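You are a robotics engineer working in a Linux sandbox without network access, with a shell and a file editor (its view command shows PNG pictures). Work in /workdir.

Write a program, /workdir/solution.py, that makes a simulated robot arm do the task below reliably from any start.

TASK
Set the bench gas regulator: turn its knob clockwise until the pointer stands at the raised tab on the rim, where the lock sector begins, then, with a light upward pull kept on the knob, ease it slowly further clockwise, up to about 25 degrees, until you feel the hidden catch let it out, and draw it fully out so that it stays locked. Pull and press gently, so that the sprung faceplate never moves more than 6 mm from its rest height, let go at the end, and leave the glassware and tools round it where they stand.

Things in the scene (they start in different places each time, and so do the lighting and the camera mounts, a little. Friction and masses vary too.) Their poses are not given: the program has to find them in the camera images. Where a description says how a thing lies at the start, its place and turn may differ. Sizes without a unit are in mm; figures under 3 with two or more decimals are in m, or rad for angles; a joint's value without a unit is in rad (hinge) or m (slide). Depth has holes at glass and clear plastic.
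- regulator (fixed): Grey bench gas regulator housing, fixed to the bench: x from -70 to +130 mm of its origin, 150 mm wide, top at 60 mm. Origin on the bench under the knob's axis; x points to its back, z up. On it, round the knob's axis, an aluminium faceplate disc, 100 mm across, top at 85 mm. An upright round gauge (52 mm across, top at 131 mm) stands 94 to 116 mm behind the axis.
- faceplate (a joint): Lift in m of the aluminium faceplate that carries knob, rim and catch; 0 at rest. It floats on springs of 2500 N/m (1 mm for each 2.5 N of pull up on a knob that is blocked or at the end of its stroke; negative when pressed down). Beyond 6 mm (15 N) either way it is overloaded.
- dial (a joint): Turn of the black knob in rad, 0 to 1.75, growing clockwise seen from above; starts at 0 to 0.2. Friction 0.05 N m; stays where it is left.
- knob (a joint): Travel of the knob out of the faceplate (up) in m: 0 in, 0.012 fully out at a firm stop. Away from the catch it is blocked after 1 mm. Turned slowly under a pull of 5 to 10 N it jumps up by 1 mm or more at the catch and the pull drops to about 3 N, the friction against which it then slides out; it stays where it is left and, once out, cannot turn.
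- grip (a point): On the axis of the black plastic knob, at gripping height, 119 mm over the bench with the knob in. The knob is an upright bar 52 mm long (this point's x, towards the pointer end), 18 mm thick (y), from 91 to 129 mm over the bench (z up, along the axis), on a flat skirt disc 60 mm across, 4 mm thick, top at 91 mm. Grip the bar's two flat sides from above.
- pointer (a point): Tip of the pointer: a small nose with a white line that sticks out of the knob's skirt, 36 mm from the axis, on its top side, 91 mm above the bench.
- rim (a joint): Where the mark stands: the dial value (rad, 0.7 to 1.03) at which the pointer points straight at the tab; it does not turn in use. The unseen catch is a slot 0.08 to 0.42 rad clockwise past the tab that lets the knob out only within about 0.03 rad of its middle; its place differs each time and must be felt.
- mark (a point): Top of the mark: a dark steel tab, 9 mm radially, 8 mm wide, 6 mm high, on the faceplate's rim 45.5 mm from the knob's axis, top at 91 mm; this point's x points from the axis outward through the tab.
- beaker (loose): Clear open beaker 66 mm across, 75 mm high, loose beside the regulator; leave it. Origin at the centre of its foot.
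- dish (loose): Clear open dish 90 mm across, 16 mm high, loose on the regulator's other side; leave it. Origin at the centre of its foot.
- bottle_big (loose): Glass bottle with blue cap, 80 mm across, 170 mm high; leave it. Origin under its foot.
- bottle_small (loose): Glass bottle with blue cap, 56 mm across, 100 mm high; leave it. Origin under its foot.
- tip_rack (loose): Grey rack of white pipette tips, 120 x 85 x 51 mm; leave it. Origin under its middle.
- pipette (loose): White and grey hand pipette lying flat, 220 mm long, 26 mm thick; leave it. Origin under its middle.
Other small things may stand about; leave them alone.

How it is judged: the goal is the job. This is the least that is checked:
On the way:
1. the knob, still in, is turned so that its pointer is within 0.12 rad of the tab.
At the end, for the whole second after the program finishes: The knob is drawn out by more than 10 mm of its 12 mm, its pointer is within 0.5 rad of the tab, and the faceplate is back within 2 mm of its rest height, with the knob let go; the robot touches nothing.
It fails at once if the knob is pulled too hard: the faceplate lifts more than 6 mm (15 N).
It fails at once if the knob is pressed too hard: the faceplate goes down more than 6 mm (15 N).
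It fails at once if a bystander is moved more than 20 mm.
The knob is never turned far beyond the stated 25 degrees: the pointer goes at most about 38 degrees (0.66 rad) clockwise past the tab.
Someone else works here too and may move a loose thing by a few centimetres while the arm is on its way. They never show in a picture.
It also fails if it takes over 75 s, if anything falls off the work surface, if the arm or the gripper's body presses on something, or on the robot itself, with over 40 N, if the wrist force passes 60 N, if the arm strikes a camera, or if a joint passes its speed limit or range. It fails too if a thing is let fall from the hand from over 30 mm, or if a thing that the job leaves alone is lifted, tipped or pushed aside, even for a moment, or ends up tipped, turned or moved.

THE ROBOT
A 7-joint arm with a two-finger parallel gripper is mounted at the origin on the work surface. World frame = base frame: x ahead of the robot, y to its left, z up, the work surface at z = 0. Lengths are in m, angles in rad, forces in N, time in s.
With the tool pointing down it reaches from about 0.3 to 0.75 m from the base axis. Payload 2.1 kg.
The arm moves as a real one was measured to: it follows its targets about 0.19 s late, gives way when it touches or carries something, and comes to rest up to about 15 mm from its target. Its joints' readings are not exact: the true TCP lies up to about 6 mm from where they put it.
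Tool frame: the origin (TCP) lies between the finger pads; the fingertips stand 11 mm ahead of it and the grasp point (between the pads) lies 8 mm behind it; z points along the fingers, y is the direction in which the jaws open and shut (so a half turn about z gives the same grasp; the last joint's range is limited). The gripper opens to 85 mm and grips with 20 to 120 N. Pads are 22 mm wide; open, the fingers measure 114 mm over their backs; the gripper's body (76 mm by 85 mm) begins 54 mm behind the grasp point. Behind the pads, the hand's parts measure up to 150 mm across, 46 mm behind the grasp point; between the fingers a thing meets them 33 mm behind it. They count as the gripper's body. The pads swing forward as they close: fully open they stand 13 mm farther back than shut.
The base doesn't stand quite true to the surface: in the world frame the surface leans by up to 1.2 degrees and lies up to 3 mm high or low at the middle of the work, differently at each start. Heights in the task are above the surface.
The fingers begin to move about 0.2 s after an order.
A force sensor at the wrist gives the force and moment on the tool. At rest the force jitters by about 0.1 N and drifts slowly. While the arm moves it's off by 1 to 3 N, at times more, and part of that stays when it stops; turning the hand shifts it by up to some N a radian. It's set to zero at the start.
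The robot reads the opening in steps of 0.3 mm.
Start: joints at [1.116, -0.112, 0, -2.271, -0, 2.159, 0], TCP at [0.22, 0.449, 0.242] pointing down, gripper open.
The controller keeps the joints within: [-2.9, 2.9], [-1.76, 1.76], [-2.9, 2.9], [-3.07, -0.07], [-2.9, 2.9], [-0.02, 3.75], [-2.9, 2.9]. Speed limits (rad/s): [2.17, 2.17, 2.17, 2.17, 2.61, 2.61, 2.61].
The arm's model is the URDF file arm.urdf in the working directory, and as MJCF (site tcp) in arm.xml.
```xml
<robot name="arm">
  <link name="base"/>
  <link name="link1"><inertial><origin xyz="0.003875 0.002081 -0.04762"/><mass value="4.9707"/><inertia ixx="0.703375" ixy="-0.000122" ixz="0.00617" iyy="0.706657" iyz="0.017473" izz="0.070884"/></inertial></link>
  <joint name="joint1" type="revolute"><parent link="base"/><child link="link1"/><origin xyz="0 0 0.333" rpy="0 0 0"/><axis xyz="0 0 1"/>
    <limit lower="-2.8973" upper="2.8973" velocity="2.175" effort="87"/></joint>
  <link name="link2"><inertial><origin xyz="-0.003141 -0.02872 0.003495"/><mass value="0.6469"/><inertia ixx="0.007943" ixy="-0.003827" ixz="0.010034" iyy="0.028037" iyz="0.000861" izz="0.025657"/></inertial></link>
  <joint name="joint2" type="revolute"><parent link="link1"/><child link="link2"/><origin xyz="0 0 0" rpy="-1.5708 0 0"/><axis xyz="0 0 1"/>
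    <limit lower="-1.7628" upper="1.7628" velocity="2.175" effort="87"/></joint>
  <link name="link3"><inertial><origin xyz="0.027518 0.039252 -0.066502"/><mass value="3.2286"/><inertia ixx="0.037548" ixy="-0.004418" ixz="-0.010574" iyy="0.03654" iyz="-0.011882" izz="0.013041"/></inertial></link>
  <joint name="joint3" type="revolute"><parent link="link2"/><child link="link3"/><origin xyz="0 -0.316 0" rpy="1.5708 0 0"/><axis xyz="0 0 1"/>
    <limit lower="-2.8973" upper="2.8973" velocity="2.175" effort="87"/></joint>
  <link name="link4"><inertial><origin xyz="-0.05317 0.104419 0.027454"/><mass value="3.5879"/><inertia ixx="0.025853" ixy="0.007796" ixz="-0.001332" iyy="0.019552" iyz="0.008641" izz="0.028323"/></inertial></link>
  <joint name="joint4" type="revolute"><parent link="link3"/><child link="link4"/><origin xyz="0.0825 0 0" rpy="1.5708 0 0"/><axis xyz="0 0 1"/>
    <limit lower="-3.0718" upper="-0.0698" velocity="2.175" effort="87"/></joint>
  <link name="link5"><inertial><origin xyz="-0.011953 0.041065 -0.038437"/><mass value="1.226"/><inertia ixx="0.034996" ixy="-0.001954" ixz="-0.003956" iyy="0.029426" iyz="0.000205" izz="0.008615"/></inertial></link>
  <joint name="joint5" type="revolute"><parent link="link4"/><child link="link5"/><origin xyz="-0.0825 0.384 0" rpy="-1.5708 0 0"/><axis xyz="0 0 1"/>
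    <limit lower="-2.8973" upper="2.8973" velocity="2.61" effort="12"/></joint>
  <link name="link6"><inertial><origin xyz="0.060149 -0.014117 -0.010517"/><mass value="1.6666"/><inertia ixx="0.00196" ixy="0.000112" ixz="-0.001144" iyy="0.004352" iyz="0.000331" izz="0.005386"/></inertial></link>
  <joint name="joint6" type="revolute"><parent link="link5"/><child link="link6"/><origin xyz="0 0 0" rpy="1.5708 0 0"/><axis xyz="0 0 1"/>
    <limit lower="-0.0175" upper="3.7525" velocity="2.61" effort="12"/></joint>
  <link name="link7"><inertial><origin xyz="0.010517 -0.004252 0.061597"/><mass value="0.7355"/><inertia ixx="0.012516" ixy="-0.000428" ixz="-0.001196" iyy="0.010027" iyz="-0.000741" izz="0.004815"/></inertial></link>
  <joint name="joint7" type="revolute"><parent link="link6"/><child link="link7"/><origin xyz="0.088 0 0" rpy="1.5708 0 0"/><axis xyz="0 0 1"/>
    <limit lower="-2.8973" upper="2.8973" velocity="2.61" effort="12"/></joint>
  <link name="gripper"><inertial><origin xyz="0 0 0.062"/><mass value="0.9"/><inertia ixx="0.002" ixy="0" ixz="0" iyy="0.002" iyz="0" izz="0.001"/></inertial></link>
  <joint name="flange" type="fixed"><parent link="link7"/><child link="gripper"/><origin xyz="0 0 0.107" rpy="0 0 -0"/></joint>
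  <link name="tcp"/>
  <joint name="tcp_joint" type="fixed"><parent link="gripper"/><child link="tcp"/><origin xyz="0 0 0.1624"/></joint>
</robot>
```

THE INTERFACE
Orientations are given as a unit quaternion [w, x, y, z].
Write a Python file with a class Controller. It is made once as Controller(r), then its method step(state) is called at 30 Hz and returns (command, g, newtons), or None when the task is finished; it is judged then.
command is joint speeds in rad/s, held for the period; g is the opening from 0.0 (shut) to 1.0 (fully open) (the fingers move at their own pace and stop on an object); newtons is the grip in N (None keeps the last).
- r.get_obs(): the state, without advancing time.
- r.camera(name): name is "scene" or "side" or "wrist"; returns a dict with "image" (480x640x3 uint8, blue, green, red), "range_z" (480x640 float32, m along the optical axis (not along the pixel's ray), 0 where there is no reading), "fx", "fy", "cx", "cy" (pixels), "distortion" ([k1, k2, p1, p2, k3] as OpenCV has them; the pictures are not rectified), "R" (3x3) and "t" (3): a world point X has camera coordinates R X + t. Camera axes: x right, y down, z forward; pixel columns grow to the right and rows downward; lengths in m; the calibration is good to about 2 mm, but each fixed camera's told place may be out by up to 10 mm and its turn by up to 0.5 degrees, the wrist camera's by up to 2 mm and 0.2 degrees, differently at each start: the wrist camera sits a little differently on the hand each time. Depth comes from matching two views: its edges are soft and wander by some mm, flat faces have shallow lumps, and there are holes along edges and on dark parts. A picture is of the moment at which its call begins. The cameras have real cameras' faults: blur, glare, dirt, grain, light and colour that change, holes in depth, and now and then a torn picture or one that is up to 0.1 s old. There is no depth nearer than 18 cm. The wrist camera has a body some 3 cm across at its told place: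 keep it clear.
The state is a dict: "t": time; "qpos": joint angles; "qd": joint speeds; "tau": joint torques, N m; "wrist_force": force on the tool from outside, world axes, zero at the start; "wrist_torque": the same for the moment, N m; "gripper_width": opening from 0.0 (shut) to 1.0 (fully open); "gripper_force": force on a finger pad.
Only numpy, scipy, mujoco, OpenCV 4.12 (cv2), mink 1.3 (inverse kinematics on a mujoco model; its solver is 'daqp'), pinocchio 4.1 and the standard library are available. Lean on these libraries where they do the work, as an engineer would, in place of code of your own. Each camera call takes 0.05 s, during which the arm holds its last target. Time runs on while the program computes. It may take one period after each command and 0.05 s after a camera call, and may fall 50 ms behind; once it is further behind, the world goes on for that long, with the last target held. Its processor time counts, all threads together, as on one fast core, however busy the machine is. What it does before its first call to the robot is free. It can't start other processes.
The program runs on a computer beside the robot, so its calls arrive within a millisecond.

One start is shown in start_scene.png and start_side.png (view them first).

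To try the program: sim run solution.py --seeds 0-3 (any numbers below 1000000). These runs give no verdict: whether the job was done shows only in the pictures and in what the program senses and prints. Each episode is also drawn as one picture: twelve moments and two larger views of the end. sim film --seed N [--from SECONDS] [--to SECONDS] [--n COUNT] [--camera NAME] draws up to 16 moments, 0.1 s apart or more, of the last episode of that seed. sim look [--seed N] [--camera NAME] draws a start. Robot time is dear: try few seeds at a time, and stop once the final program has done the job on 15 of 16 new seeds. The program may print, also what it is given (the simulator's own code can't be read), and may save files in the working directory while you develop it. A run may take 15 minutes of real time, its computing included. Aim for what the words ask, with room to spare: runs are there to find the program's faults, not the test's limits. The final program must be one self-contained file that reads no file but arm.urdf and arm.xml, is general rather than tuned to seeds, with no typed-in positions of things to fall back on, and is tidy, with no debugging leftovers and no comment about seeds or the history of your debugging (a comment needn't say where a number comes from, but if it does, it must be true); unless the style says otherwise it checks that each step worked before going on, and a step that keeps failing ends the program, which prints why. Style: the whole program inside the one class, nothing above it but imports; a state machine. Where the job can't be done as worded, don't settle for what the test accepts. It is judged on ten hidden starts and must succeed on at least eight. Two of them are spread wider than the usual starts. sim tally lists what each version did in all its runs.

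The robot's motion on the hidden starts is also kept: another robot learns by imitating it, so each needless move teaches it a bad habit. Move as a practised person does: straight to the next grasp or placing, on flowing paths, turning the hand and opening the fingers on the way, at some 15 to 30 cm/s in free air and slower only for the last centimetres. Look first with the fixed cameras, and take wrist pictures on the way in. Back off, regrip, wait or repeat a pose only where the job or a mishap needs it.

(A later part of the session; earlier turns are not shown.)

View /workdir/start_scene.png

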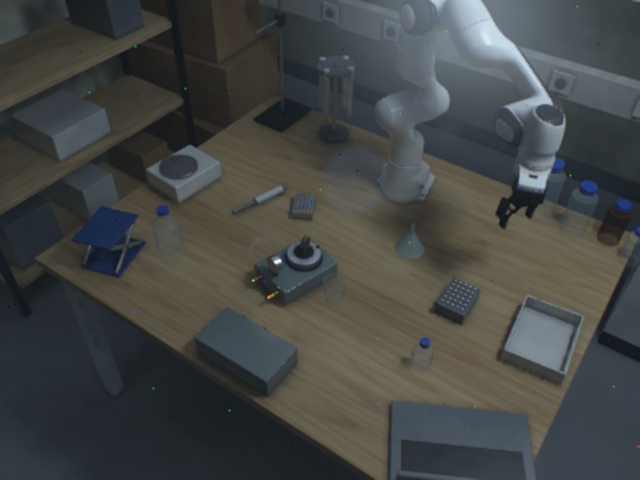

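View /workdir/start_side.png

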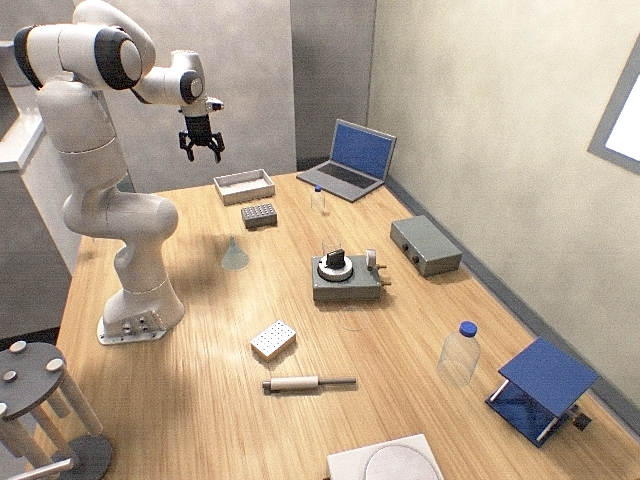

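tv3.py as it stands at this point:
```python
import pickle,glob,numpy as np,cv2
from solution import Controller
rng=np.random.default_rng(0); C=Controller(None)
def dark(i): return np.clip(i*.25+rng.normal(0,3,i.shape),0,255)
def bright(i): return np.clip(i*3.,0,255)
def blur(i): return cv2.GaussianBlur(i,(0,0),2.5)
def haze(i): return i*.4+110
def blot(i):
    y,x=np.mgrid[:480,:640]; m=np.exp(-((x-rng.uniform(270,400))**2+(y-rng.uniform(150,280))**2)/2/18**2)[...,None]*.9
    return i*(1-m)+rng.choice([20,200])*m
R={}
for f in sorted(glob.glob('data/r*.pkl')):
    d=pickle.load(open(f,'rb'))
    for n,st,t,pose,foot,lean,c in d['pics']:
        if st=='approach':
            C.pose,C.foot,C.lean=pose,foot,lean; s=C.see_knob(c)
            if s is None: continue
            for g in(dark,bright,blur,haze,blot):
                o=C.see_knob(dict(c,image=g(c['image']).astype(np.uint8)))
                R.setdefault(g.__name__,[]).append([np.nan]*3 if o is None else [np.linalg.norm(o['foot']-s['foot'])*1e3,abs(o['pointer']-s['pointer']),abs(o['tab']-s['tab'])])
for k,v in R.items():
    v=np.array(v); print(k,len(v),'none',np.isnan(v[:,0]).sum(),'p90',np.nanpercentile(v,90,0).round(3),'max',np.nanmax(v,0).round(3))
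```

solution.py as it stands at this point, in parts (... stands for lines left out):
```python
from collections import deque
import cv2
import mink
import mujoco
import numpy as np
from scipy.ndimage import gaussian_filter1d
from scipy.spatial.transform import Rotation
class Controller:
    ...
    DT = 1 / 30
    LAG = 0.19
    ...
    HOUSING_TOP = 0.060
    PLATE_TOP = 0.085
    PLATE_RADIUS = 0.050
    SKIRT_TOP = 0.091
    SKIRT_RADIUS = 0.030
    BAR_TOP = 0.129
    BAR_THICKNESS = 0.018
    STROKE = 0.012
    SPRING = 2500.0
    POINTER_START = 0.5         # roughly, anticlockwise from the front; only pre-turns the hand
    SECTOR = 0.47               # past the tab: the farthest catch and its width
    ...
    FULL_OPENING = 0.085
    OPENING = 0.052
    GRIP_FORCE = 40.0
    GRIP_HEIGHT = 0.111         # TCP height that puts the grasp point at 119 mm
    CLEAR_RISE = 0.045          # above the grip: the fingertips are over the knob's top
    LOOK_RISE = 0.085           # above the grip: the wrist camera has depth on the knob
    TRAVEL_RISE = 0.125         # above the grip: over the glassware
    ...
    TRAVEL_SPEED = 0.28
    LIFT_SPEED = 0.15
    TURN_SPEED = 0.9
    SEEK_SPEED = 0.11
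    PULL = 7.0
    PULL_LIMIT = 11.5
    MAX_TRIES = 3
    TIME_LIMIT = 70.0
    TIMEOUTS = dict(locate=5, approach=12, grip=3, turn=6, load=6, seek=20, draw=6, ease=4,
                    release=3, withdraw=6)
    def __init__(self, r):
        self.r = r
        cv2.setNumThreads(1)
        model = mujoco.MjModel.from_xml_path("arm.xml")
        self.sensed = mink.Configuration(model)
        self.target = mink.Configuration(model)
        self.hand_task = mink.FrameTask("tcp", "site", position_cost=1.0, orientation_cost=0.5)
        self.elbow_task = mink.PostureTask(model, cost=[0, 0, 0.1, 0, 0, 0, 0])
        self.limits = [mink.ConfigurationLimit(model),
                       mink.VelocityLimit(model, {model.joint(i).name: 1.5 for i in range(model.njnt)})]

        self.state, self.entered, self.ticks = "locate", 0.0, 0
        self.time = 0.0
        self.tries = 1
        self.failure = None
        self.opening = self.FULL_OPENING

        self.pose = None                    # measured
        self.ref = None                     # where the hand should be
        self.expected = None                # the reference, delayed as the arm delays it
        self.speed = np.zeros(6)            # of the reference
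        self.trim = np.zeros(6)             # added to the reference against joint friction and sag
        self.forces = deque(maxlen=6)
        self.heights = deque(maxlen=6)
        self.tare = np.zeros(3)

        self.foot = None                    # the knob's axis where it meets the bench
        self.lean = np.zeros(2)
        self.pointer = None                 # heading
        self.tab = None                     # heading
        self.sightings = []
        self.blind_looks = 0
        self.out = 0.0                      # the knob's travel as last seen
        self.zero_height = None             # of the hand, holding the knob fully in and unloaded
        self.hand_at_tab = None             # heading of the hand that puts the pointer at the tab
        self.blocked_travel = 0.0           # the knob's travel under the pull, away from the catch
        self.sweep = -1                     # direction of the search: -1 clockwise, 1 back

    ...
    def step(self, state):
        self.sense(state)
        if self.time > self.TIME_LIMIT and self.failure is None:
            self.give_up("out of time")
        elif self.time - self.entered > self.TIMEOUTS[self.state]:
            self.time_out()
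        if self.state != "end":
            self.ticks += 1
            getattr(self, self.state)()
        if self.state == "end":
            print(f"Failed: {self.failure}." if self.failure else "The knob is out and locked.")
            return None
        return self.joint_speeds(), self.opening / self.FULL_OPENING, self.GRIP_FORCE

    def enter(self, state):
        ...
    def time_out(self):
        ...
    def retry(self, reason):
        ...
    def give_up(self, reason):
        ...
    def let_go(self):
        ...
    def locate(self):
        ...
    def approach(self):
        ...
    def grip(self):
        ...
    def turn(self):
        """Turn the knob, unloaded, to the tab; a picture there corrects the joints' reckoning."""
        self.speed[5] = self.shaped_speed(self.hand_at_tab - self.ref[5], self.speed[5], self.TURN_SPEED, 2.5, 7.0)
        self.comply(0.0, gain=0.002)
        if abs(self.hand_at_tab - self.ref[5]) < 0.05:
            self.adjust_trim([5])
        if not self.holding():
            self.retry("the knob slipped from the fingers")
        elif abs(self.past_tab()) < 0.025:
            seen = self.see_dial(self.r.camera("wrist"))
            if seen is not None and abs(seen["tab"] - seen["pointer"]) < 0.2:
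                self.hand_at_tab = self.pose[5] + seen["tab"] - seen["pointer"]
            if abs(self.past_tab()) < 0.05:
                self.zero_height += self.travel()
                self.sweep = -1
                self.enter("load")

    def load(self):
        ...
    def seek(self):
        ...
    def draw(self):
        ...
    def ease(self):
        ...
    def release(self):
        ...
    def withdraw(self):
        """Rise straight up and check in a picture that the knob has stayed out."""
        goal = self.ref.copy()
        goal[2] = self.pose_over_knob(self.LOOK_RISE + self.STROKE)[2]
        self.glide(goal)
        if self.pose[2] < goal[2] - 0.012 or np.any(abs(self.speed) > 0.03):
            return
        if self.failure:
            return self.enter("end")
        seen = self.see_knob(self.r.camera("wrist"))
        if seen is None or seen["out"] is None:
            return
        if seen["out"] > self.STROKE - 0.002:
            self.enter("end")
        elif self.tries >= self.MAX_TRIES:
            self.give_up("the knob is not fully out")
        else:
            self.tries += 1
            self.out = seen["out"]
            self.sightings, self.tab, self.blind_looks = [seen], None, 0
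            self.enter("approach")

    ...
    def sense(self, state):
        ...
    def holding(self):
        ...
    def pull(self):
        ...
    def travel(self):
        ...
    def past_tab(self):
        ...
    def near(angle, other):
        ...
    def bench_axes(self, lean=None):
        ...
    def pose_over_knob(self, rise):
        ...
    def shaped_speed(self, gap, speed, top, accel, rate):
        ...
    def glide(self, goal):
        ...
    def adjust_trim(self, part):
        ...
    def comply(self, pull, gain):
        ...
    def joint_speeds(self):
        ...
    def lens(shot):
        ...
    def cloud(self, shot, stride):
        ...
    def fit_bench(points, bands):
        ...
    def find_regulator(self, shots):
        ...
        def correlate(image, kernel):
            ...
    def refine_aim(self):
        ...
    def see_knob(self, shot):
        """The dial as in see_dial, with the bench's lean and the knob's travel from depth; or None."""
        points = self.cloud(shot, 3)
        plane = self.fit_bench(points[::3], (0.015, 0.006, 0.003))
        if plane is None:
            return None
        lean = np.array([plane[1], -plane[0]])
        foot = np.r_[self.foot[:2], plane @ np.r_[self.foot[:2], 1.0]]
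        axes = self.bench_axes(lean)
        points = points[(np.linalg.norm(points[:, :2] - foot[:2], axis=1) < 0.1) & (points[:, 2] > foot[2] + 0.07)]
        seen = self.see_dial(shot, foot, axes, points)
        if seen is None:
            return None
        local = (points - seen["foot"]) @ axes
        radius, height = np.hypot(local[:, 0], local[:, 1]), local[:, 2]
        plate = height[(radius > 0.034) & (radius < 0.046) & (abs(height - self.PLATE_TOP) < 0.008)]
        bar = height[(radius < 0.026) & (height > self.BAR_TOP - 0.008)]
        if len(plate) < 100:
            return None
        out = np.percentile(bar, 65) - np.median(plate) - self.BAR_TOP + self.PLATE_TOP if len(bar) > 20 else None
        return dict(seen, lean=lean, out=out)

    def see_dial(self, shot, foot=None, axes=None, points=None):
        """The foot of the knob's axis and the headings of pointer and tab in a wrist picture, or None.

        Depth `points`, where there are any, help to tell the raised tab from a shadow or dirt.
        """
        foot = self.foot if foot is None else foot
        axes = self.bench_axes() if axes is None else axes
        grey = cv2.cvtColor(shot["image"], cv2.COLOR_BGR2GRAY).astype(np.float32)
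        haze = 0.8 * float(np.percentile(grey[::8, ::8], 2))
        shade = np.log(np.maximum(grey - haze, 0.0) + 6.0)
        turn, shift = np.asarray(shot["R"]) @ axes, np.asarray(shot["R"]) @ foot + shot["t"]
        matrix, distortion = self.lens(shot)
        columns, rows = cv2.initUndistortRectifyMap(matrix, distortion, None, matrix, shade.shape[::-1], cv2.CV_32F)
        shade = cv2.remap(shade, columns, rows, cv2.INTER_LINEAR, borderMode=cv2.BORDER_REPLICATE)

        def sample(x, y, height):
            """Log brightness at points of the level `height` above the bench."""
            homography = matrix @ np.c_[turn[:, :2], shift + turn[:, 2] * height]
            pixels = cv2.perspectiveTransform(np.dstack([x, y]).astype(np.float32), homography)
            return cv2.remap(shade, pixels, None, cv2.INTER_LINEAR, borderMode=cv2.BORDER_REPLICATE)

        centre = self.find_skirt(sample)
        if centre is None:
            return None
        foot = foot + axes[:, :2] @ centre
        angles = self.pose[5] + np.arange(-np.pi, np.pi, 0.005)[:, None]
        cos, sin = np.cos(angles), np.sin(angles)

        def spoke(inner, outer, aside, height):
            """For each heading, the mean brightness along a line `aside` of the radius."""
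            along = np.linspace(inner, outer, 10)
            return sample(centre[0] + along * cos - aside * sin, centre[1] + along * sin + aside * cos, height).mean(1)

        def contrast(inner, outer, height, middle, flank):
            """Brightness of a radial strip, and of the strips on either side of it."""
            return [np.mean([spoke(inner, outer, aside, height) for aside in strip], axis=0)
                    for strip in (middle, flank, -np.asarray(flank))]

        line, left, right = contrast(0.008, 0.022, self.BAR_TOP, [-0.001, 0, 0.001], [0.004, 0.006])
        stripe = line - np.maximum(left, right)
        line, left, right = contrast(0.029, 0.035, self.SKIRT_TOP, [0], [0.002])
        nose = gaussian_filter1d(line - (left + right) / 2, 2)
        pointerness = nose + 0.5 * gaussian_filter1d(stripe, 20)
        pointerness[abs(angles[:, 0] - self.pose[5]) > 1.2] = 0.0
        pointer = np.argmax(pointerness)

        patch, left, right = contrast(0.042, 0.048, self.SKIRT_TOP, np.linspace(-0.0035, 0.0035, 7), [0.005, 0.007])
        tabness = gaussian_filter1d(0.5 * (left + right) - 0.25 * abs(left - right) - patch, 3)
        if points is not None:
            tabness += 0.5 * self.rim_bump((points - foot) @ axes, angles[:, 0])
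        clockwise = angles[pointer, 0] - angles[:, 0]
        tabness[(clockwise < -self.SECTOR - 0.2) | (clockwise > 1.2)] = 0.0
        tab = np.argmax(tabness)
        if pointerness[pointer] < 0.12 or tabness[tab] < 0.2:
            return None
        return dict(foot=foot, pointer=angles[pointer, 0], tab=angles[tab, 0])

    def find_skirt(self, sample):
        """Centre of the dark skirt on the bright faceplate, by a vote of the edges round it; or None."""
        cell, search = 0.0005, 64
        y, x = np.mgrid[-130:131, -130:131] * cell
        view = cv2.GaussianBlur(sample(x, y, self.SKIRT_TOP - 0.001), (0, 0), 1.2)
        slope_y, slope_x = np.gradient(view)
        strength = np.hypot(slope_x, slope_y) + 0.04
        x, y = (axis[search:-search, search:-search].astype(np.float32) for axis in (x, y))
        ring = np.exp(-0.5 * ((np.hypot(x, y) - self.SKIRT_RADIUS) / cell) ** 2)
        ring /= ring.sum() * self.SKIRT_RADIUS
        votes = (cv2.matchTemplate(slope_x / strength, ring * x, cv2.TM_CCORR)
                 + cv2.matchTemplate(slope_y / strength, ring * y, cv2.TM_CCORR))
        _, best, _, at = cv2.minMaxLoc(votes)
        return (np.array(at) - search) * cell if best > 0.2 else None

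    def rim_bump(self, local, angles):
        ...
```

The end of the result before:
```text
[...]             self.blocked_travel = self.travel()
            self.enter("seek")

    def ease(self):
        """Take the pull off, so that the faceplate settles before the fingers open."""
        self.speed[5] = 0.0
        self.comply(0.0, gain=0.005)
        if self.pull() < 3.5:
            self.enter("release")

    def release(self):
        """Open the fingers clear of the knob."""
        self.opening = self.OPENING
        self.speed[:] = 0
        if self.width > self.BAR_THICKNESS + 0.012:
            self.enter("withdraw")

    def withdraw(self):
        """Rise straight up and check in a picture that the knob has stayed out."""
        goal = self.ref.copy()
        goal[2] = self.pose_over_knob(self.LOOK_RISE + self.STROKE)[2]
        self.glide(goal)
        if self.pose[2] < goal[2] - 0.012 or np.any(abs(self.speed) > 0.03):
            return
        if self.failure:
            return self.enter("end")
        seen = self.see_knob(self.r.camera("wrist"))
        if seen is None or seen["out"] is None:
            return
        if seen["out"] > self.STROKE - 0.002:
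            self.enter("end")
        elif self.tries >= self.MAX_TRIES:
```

```bash
cd /workdir; python - <<'E'
s=open('solution.py').read()
def rep(a,b):
    global s
    assert s.count(a)==1,a
    s=s.replace(a,b)
rep('''            print(f"Failed: {self.failure}." if self.failure else "The knob is out and locked.")
''','''            if self.failure:
                print(f"Failed: {self.failure}.")
''')
rep('''        if seen["out"] > self.STROKE - 0.002:
''','''        if seen["out"] > self.STROKE - 0.0015:
            print(f"Locked: the knob is {1000 * seen['out']:.1f} mm out, "
                  f"{seen['tab'] - seen['pointer']:.2f} rad past the tab.")
''')
rep('''        self.tare = np.zeros(3)
''','''        self.tare = np.zeros(3)
        self.force = np.zeros(3)            # on the hand, smoothed and less the tare
        self.width = self.FULL_OPENING
        self.pad_force = 0.0
''')
open('solution.py','w').write(s)
E
sim run solution.py --seeds 100-107
```

```text
seed 100: ran (14.6 s, 0.35 s of it while the program computed)
  peaks (forces smoothed over 0.04 s; joint_speed as a share of its limit): {'wrist_N': 8.07, 'joint_speed': 0.34}
  printed:
    Locked: the knob is 12.3 mm out, 0.33 rad past the tab.
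seed 101: ran (14.63 s, 0.35 s of it while the program computed)
  peaks (forces smoothed over 0.04 s; joint_speed as a share of its limit): {'wrist_N': 9.03, 'joint_speed': 0.34}
  printed:
    Locked: the knob is 12.0 mm out, 0.26 rad past the tab.
seed 102: ran (12.45 s, 0.37 s of it while the program computed)
  peaks (forces smoothed over 0.04 s; joint_speed as a share of its limit): {'wrist_N': 7.42, 'joint_speed': 0.34}
  printed:
    Locked: the knob is 12.3 mm out, 0.11 rad past the tab.
seed 103: ran (13.44 s, 0.36 s of it while the program computed)
  peaks (forces smoothed over 0.04 s; joint_speed as a share of its limit): {'wrist_N': 7.47, 'joint_speed': 0.34}
  printed:
    Locked: the knob is 12.3 mm out, 0.19 rad past the tab.
seed 104: ran (12.48 s, 0.4 s of it while the program computed)
  peaks (forces smoothed over 0.04 s; joint_speed as a share of its limit): {'wrist_N': 7.67, 'joint_speed': 0.34}
  printed:
    Locked: the knob is 12.1 mm out, -0.23 rad past the tab.
seed 105: ran (14.37 s, 0.38 s of it while the program computed)
  peaks (forces smoothed over 0.04 s; joint_speed as a share of its limit): {'wrist_N': 7.4, 'joint_speed': 0.34}
  printed:
    Locked: the knob is 11.8 mm out, 0.33 rad past the tab.
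seed 106: ran (14.93 s, 0.38 s of it while the program computed)
  peaks (forces smoothed over 0.04 s; joint_speed as a share of its limit): {'wrist_N': 9.0, 'joint_speed': 0.34}
  printed:
    Locked: the knob is 12.1 mm out, 0.30 rad past the tab.
seed 107: ran (15.1 s, 0.38 s of it while the program computed)
  peaks (forces smoothed over 0.04 s; joint_speed as a share of its limit): {'wrist_N': 9.88, 'joint_speed': 0.34}
  printed:
    Locked: the knob is 12.2 mm out, 0.38 rad past the tab.
seed 100 drawn, picture: /workdir/pics/film_34_100.png
seed 101 drawn, picture: /workdir/pics/film_34_101.png
seed 102 drawn, picture: /workdir/pics/film_34_102.png
seed 103 drawn, picture: /workdir/pics/film_34_103.png
seed 104 drawn, picture: /workdir/pics/film_34_104.png
seed 105 drawn, picture: /workdir/pics/film_34_105.png
seed 106 drawn, picture: /workdir/pics/film_34_106.png
seed 107 drawn, picture: /workdir/pics/film_34_107.png
8 run
```

View /workdir/pics/film_34_104.png

```bash
cd /workdir; cat solution.py devtail.py > dev.py; sim run dev.py --seeds 104
```

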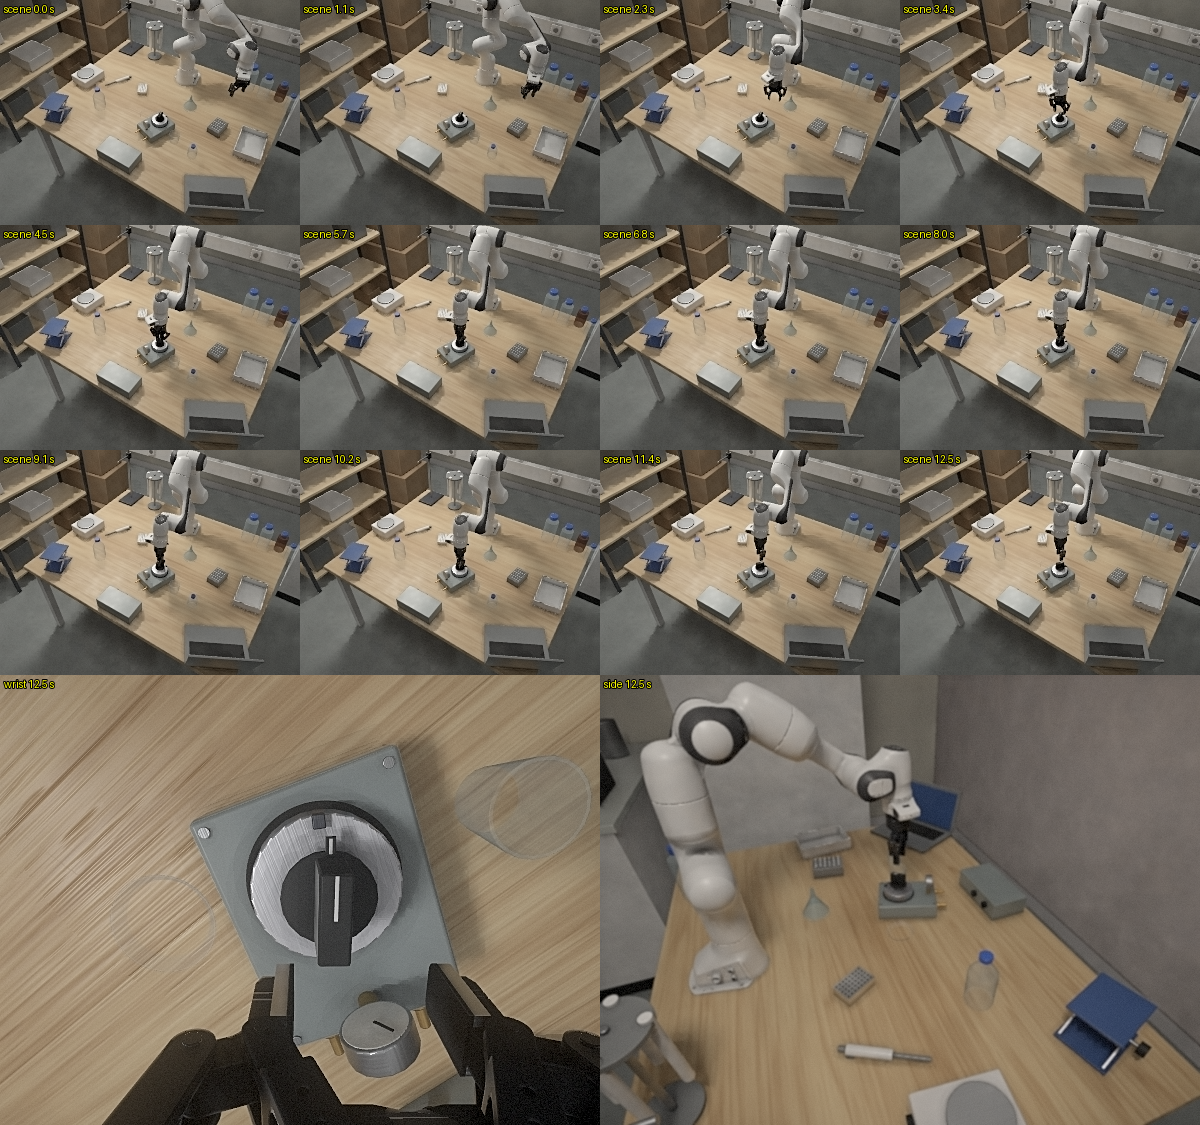

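```text
seed 104: ran (12.48 s, 0.4 s of it while the program computed)
  peaks (forces smoothed over 0.04 s; joint_speed as a share of its limit): {'wrist_N': 7.67, 'joint_speed': 0.34}
  printed:
    Locked: the knob is 12.1 mm out, -0.23 rad past the tab.
    275950 approach@0.0 [a 0.650] [a 0.690] [a 0.685] [a 0.660] [a 0.660] grip@3.8 turn@4.3 [t 0.050] load@5.5 seek@6.7 draw@8.2 ease@9.0 release@9.8 withdraw@10.2 [w 0.230] OUT=12.1 end@11.1
    pull max/min 7.6 -2.7 side 4.1 past max 0.115
    pregrip err [ 0.9  0.8  3.9 -2.2  2.4  1.3] grip shift [-0.4  3.  -0.1  3.1 -0.2  0.9] tare [-0.7 -0.8 -0.2] bias after [-0.8 -0.1  0.4] seek trav 1.5..1.7 end trav 12.4 lift max 3.4
seed 104 drawn, picture: /workdir/pics/film_35_104.png
1 run
```

```bash
cd /workdir; python - <<'E'
s=open('solution.py').read()
def rep(a,b):
    global s
    assert s.count(a)==1,a
    s=s.replace(a,b)
a=s.index("        seen = self.see_dial(shot, foot, axes, points)"); b=s.index("    def see_dial")
s=s[:a]+'''        local = (points - foot) @ axes
        radius, height = np.hypot(local[:, 0], local[:, 1]), local[:, 2]
        plate = height[(radius < 0.065) & (abs(height - self.PLATE_TOP) < 0.004)]
        bar = height[(radius < 0.045) & (height > self.BAR_TOP - 0.008)]
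        if len(plate) < 100:
            return None
        out = np.percentile(bar, 65) - np.median(plate) - self.BAR_TOP + self.PLATE_TOP if len(bar) > 20 else None
        seen = self.see_dial(shot, foot, axes, self.out if out is None else out, points)
        return None if seen is None else dict(seen, lean=lean, out=out)

'''+s[b:]
rep("def see_dial(self, shot, foot=None, axes=None, points=None):","def see_dial(self, shot, foot, axes, out, points=None):")
rep('''        Depth `points`, where there are any, help to tell the raised tab from a shadow or dirt.
        """
        foot = self.foot if foot is None else foot
        axes = self.bench_axes() if axes is None else axes
''','''        `foot` is a first guess, `axes` are the bench's and `out` is the knob's travel. Depth
        `points`, where there are any, help to tell the raised tab from a shadow or dirt.
        """
''')
rep('''self.see_dial(self.r.camera("wrist"))''','''self.see_dial(self.r.camera("wrist"), self.foot, self.bench_axes(), self.out)''')
rep("self.find_skirt(sample)","self.find_skirt(sample, self.SKIRT_TOP + out - 0.001)")
rep("def find_skirt(self, sample):","def find_skirt(self, sample, height):")
rep("sample(x, y, self.SKIRT_TOP - 0.001)","sample(x, y, height)")
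rep("0.022, self.BAR_TOP, [","0.022, self.BAR_TOP + out, [")
rep("0.035, self.SKIRT_TOP, [","0.035, self.SKIRT_TOP + out, [")
open('solution.py','w').write(s)
E
cat > tv4.py <<'E'
import pickle,glob,numpy as np
from solution import Controller
C=Controller(None)
for f in sorted(glob.glob('data/r*.pkl')):
    d=pickle.load(open(f,'rb')); o=[]
    for n,st,t,pose,foot,lean,c in d['pics']:
        if n=='wrist' and st!='turn':
            C.pose,C.foot,C.lean=pose,foot,lean; s=C.see_knob(c)
            o.append('none' if s is None else '%s %.2f/%.1f'%(st[0],s['tab']-s['pointer'],1e3*(np.nan if s['out'] is None else s['out'])))
    print(f,' | '.join(o),'joints say %.2f'%d['log'][-1]['past'])
E
python tv4.py; python tv3.py
```

```text
data/r234961.pkl a -0.70/0.1 | a -0.74/0.2 | a -0.74/0.1 | a -0.75/0.2 | a -0.74/0.2 | w 0.23/12.2 joints say 0.25
data/r258399.pkl a -0.68/0.4 | a -0.72/0.2 | a -0.71/0.2 | a -0.71/0.3 | a -0.70/0.3 | w 0.11/12.2 joints say 0.13
data/r259380.pkl a -0.84/0.3 | a -0.84/0.3 | a -0.83/0.3 | a -0.83/0.2 | a -0.82/0.4 | w 0.04/1.3 | a 0.05/1.4 | a 0.05/1.3 | a 0.05/1.3 | a 0.05/1.4 | w 0.25/8.3 | a 0.24/8.3 | a 0.24/8.2 | a 0.24/8.3 | a 0.25/8.3 | w 0.25/12.3 joints say 0.25
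data/r262773.pkl a -0.84/0.1 | a -0.80/0.2 | a -0.78/-0.0 | a -0.77/0.0 | a -0.77/0.1 | a -0.77/-0.0 | w 0.34/12.0 joints say 0.38
data/r269018.pkl a -0.96/0.3 | a -0.91/0.3 | a -0.91/0.1 | a -0.90/0.3 | a -0.88/0.3 | w 0.25/12.1 joints say 0.29
data/r273712.pkl a -0.73/0.0 | a -0.74/0.1 | a -0.74/0.1 | a -0.73/0.0 | a -0.73/-0.1 | w 0.20/11.8 joints say 0.21
data/r275950.pkl a -0.66/0.3 | a -0.69/0.5 | a -0.68/0.2 | a -0.66/0.3 | a -0.66/0.2 | w 0.11/12.1 joints say 0.11
data/r282288.pkl a -0.68/-0.1 | a -0.66/0.0 | a -0.68/-0.0 | a -0.67/0.1 | a -0.67/0.0 | w 0.26/12.0 joints say 0.29
data/r297041.pkl a -0.86/-0.0 | a -0.83/-0.1 | a -0.82/-0.2 | a -0.81/-0.1 | a -0.81/-0.1 | w 0.16/11.8 joints say 0.18
dark 54 none 0 p90 [0.5   0.02  0.005] max [1.118 0.115 0.01 ]
bright 54 none 1 p90 [0.707 0.024 0.024] max [1.5   0.045 0.045]
blur 54 none 0 p90 [0.912 0.03  0.01 ] max [1.581 0.055 0.015]
haze 54 none 0 p90 [0.35  0.013 0.005] max [0.707 0.095 0.02 ]
blot 54 none 0 p90 [0.   0.   0.01] max [0.707 0.02  0.045]
```

```bash
cd /workdir; sim run solution.py --seeds 200-207
```

```text
seed 200: ran (14.1 s, 0.38 s of it while the program computed)
  peaks (forces smoothed over 0.04 s; joint_speed as a share of its limit): {'wrist_N': 8.37, 'joint_speed': 0.34}
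  printed:
    Locked: the knob is 12.0 mm out, 0.31 rad past the tab.
seed 201: ran (15.31 s, 0.39 s of it while the program computed)
  peaks (forces smoothed over 0.04 s; joint_speed as a share of its limit): {'wrist_N': 9.81, 'joint_speed': 0.34}
  printed:
    Locked: the knob is 11.8 mm out, 0.36 rad past the tab.
seed 202: ran (13.97 s, 0.39 s of it while the program computed)
  peaks (forces smoothed over 0.04 s; joint_speed as a share of its limit): {'wrist_N': 9.82, 'joint_speed': 0.34}
  printed:
    Locked: the knob is 12.0 mm out, 0.18 rad past the tab.
seed 203: ran (13.27 s, 0.4 s of it while the program computed)
  peaks (forces smoothed over 0.04 s; joint_speed as a share of its limit): {'wrist_N': 7.31, 'joint_speed': 0.34}
  printed:
    Locked: the knob is 12.2 mm out, 0.14 rad past the tab.
seed 204: ran (13.44 s, 0.39 s of it while the program computed)
  peaks (forces smoothed over 0.04 s; joint_speed as a share of its limit): {'wrist_N': 7.43, 'joint_speed': 0.34}
  printed:
    Locked: the knob is 12.3 mm out, 0.23 rad past the tab.
seed 205: ran (14.63 s, 0.38 s of it while the program computed)
  peaks (forces smoothed over 0.04 s; joint_speed as a share of its limit): {'wrist_N': 9.69, 'joint_speed': 0.34}
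  printed:
    Locked: the knob is 12.0 mm out, 0.24 rad past the tab.
seed 206: ran (15.32 s, 0.36 s of it while the program computed)
  peaks (forces smoothed over 0.04 s; joint_speed as a share of its limit): {'wrist_N': 10.18, 'joint_speed': 0.34}
  printed:
    Locked: the knob is 12.3 mm out, 0.37 rad past the tab.
seed 207: ran (15.27 s, 0.38 s of it while the program computed)
  peaks (forces smoothed over 0.04 s; joint_speed as a share of its limit): {'wrist_N': 9.23, 'joint_speed': 0.34}
  printed:
    Locked: the knob is 12.4 mm out, 0.39 rad past the tab.
seed 200 drawn, picture: /workdir/pics/film_43_200.png
seed 201 drawn, picture: /workdir/pics/film_43_201.png
seed 202 drawn, picture: /workdir/pics/film_43_202.png
seed 203 drawn, picture: /workdir/pics/film_43_203.png
seed 204 drawn, picture: /workdir/pics/film_43_204.png
seed 205 drawn, picture: /workdir/pics/film_43_205.png
seed 206 drawn, picture: /workdir/pics/film_43_206.png
seed 207 drawn, picture: /workdir/pics/film_43_207.png
8 run
```

```bash
cd /workdir; sim run solution.py --seeds 208-215 | grep -v drawn; python - <<'E'
import cv2,glob,numpy as np
ims=[cv2.resize(cv2.imread(sorted(glob.glob(f'pics/film_*_{s}.png'))[-1])[675:],(660,248),interpolation=cv2.INTER_AREA) for s in range(200,216)]
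ims+= [0*ims[0]]*2
cv2.imwrite('pics/ends.png',np.vstack([np.hstack(ims[i:i+3]) for i in range(0,18,3)]))
E
sim tally; awk 'length>120' solution.py; sed -n '/-- sensing/,$p' solution.py | grep -n -i -E "seed|debug|pickle"
```

View /workdir/pics/ends.png

```text
seed 208: ran (14.17 s, 0.41 s of it while the program computed)
  peaks (forces smoothed over 0.04 s; joint_speed as a share of its limit): {'wrist_N': 7.11, 'joint_speed': 0.34}
  printed:
    Locked: the knob is 12.2 mm out, 0.28 rad past the tab.
seed 209: ran (15.44 s, 0.42 s of it while the program computed)
  peaks (forces smoothed over 0.04 s; joint_speed as a share of its limit): {'wrist_N': 7.52, 'joint_speed': 0.34}
  printed:
    Locked: the knob is 11.9 mm out, 0.39 rad past the tab.
seed 210: ran (15.33 s, 0.43 s of it while the program computed)
  peaks (forces smoothed over 0.04 s; joint_speed as a share of its limit): {'wrist_N': 8.05, 'joint_speed': 0.34}
  printed:
    Locked: the knob is 11.7 mm out, 0.37 rad past the tab.
seed 211: ran (14.59 s, 0.44 s of it while the program computed)
  peaks (forces smoothed over 0.04 s; joint_speed as a share of its limit): {'wrist_N': 8.14, 'joint_speed': 0.34}
  printed:
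    Locked: the knob is 12.2 mm out, 0.34 rad past the tab.
seed 212: ran (15.01 s, 0.39 s of it while the program computed)
  peaks (forces smoothed over 0.04 s; joint_speed as a share of its limit): {'wrist_N': 10.34, 'joint_speed': 0.34}
  printed:
    Locked: the knob is 11.8 mm out, 0.35 rad past the tab.
seed 213: ran (14.42 s, 0.4 s of it while the program computed)
  peaks (forces smoothed over 0.04 s; joint_speed as a share of its limit): {'wrist_N': 7.39, 'joint_speed': 0.34}
  printed:
    Locked: the knob is 12.7 mm out, 0.33 rad past the tab.
seed 214: ran (12.07 s, 0.38 s of it while the program computed)
  peaks (forces smoothed over 0.04 s; joint_speed as a share of its limit): {'wrist_N': 8.29, 'joint_speed': 0.34}
  printed:
    Locked: the knob is 12.5 mm out, 0.07 rad past the tab.
seed 215: ran (14.74 s, 0.39 s of it while the program computed)
  peaks (forces smoothed over 0.04 s; joint_speed as a share of its limit): {'wrist_N': 9.38, 'joint_speed': 0.34}
  printed:
    Locked: the knob is 12.1 mm out, 0.26 rad past the tab.
8 run
version 1, grab.py: 2 runs, on seeds 0-1; peak wrist force 0 N, highest fall 0 mm, largest shift of a thing to be left alone 0 mm
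version 2, grab.py: 10 runs, on seeds 2-11; peak wrist force 0 N, highest fall 0 mm, largest shift of a thing to be left alone 0 mm
version 3, hover.py: 4 runs, on seeds 2-5; peak wrist force 1 N, highest fall 0 mm, largest shift of a thing to be left alone 0 mm
version 4, dev.py: 2 runs, on seeds 2-3; peak wrist force 8 N, highest fall 0 mm, largest shift of a thing to be left alone 0 mm
version 5, dev.py: 6 runs, on seeds 4-9; peak wrist force 10 N, highest fall 0 mm, largest shift of a thing to be left alone 0 mm
version 6, f1.py: 1 runs, on seeds 9; peak wrist force 8 N, highest fall 0 mm, largest shift of a thing to be left alone 0 mm
version 7, f2.py: 1 runs, on seeds 7; peak wrist force 8 N, highest fall 0 mm, largest shift of a thing to be left alone 0 mm
version 8, solution.py: 8 runs, on seeds 100-107; peak wrist force 10 N, highest fall 0 mm, largest shift of a thing to be left alone 0 mm
version 9, dev.py: 1 runs, on seeds 104; peak wrist force 8 N, highest fall 0 mm, largest shift of a thing to be left alone 0 mm
version 10, solution.py as it stands: 16 runs, on seeds 200-215; peak wrist force 10 N, highest fall 0 mm, largest shift of a thing to be left alone 0 mm
```

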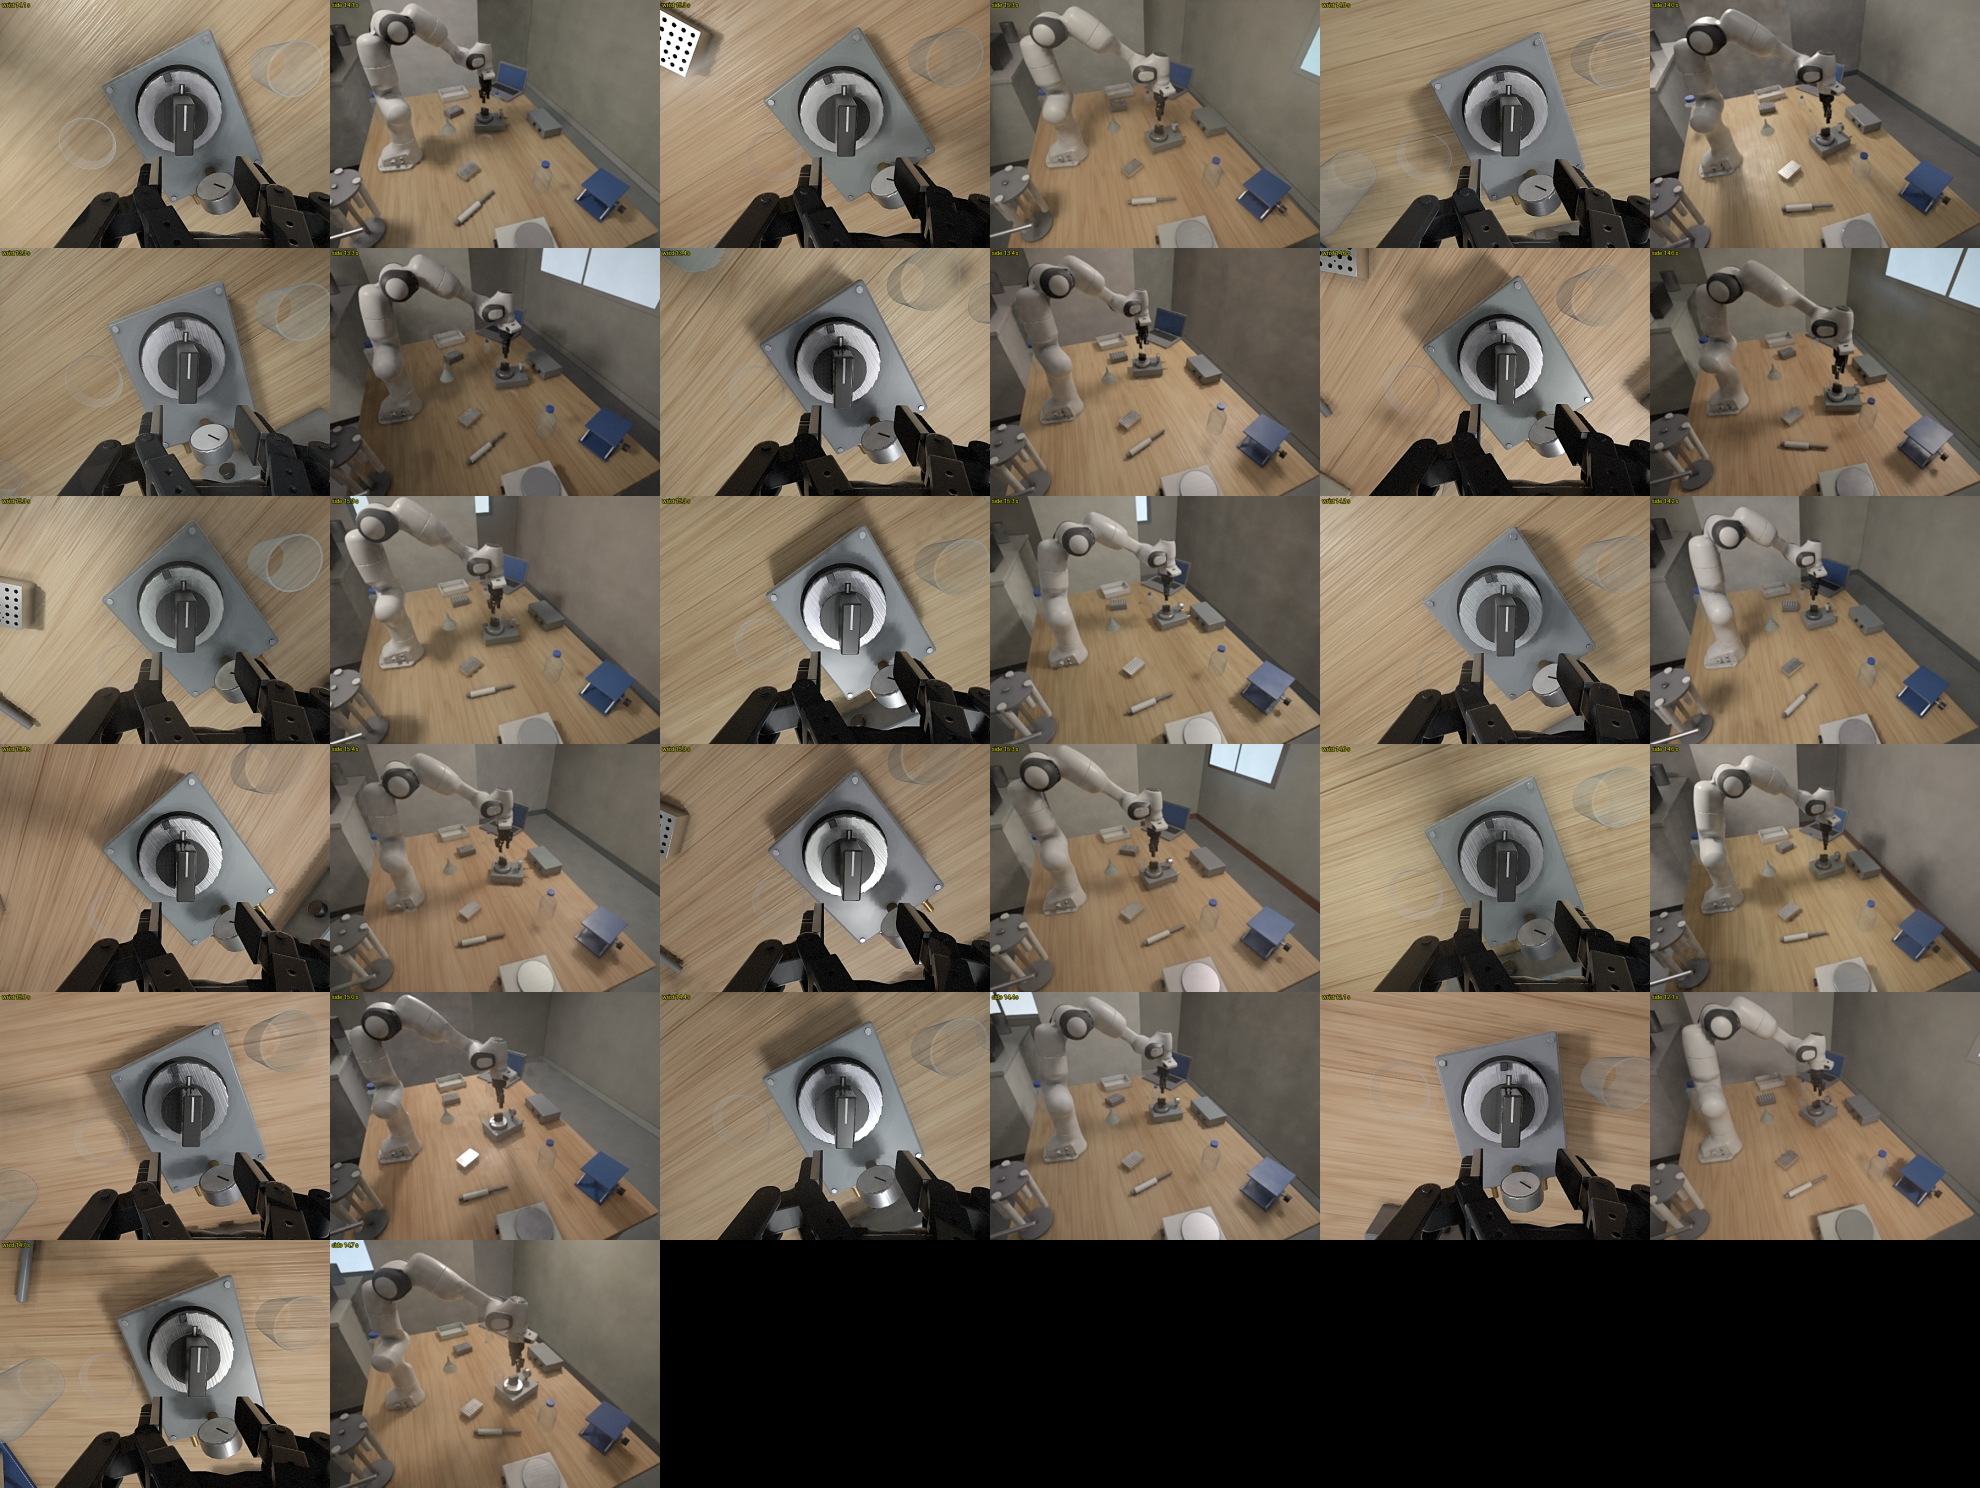

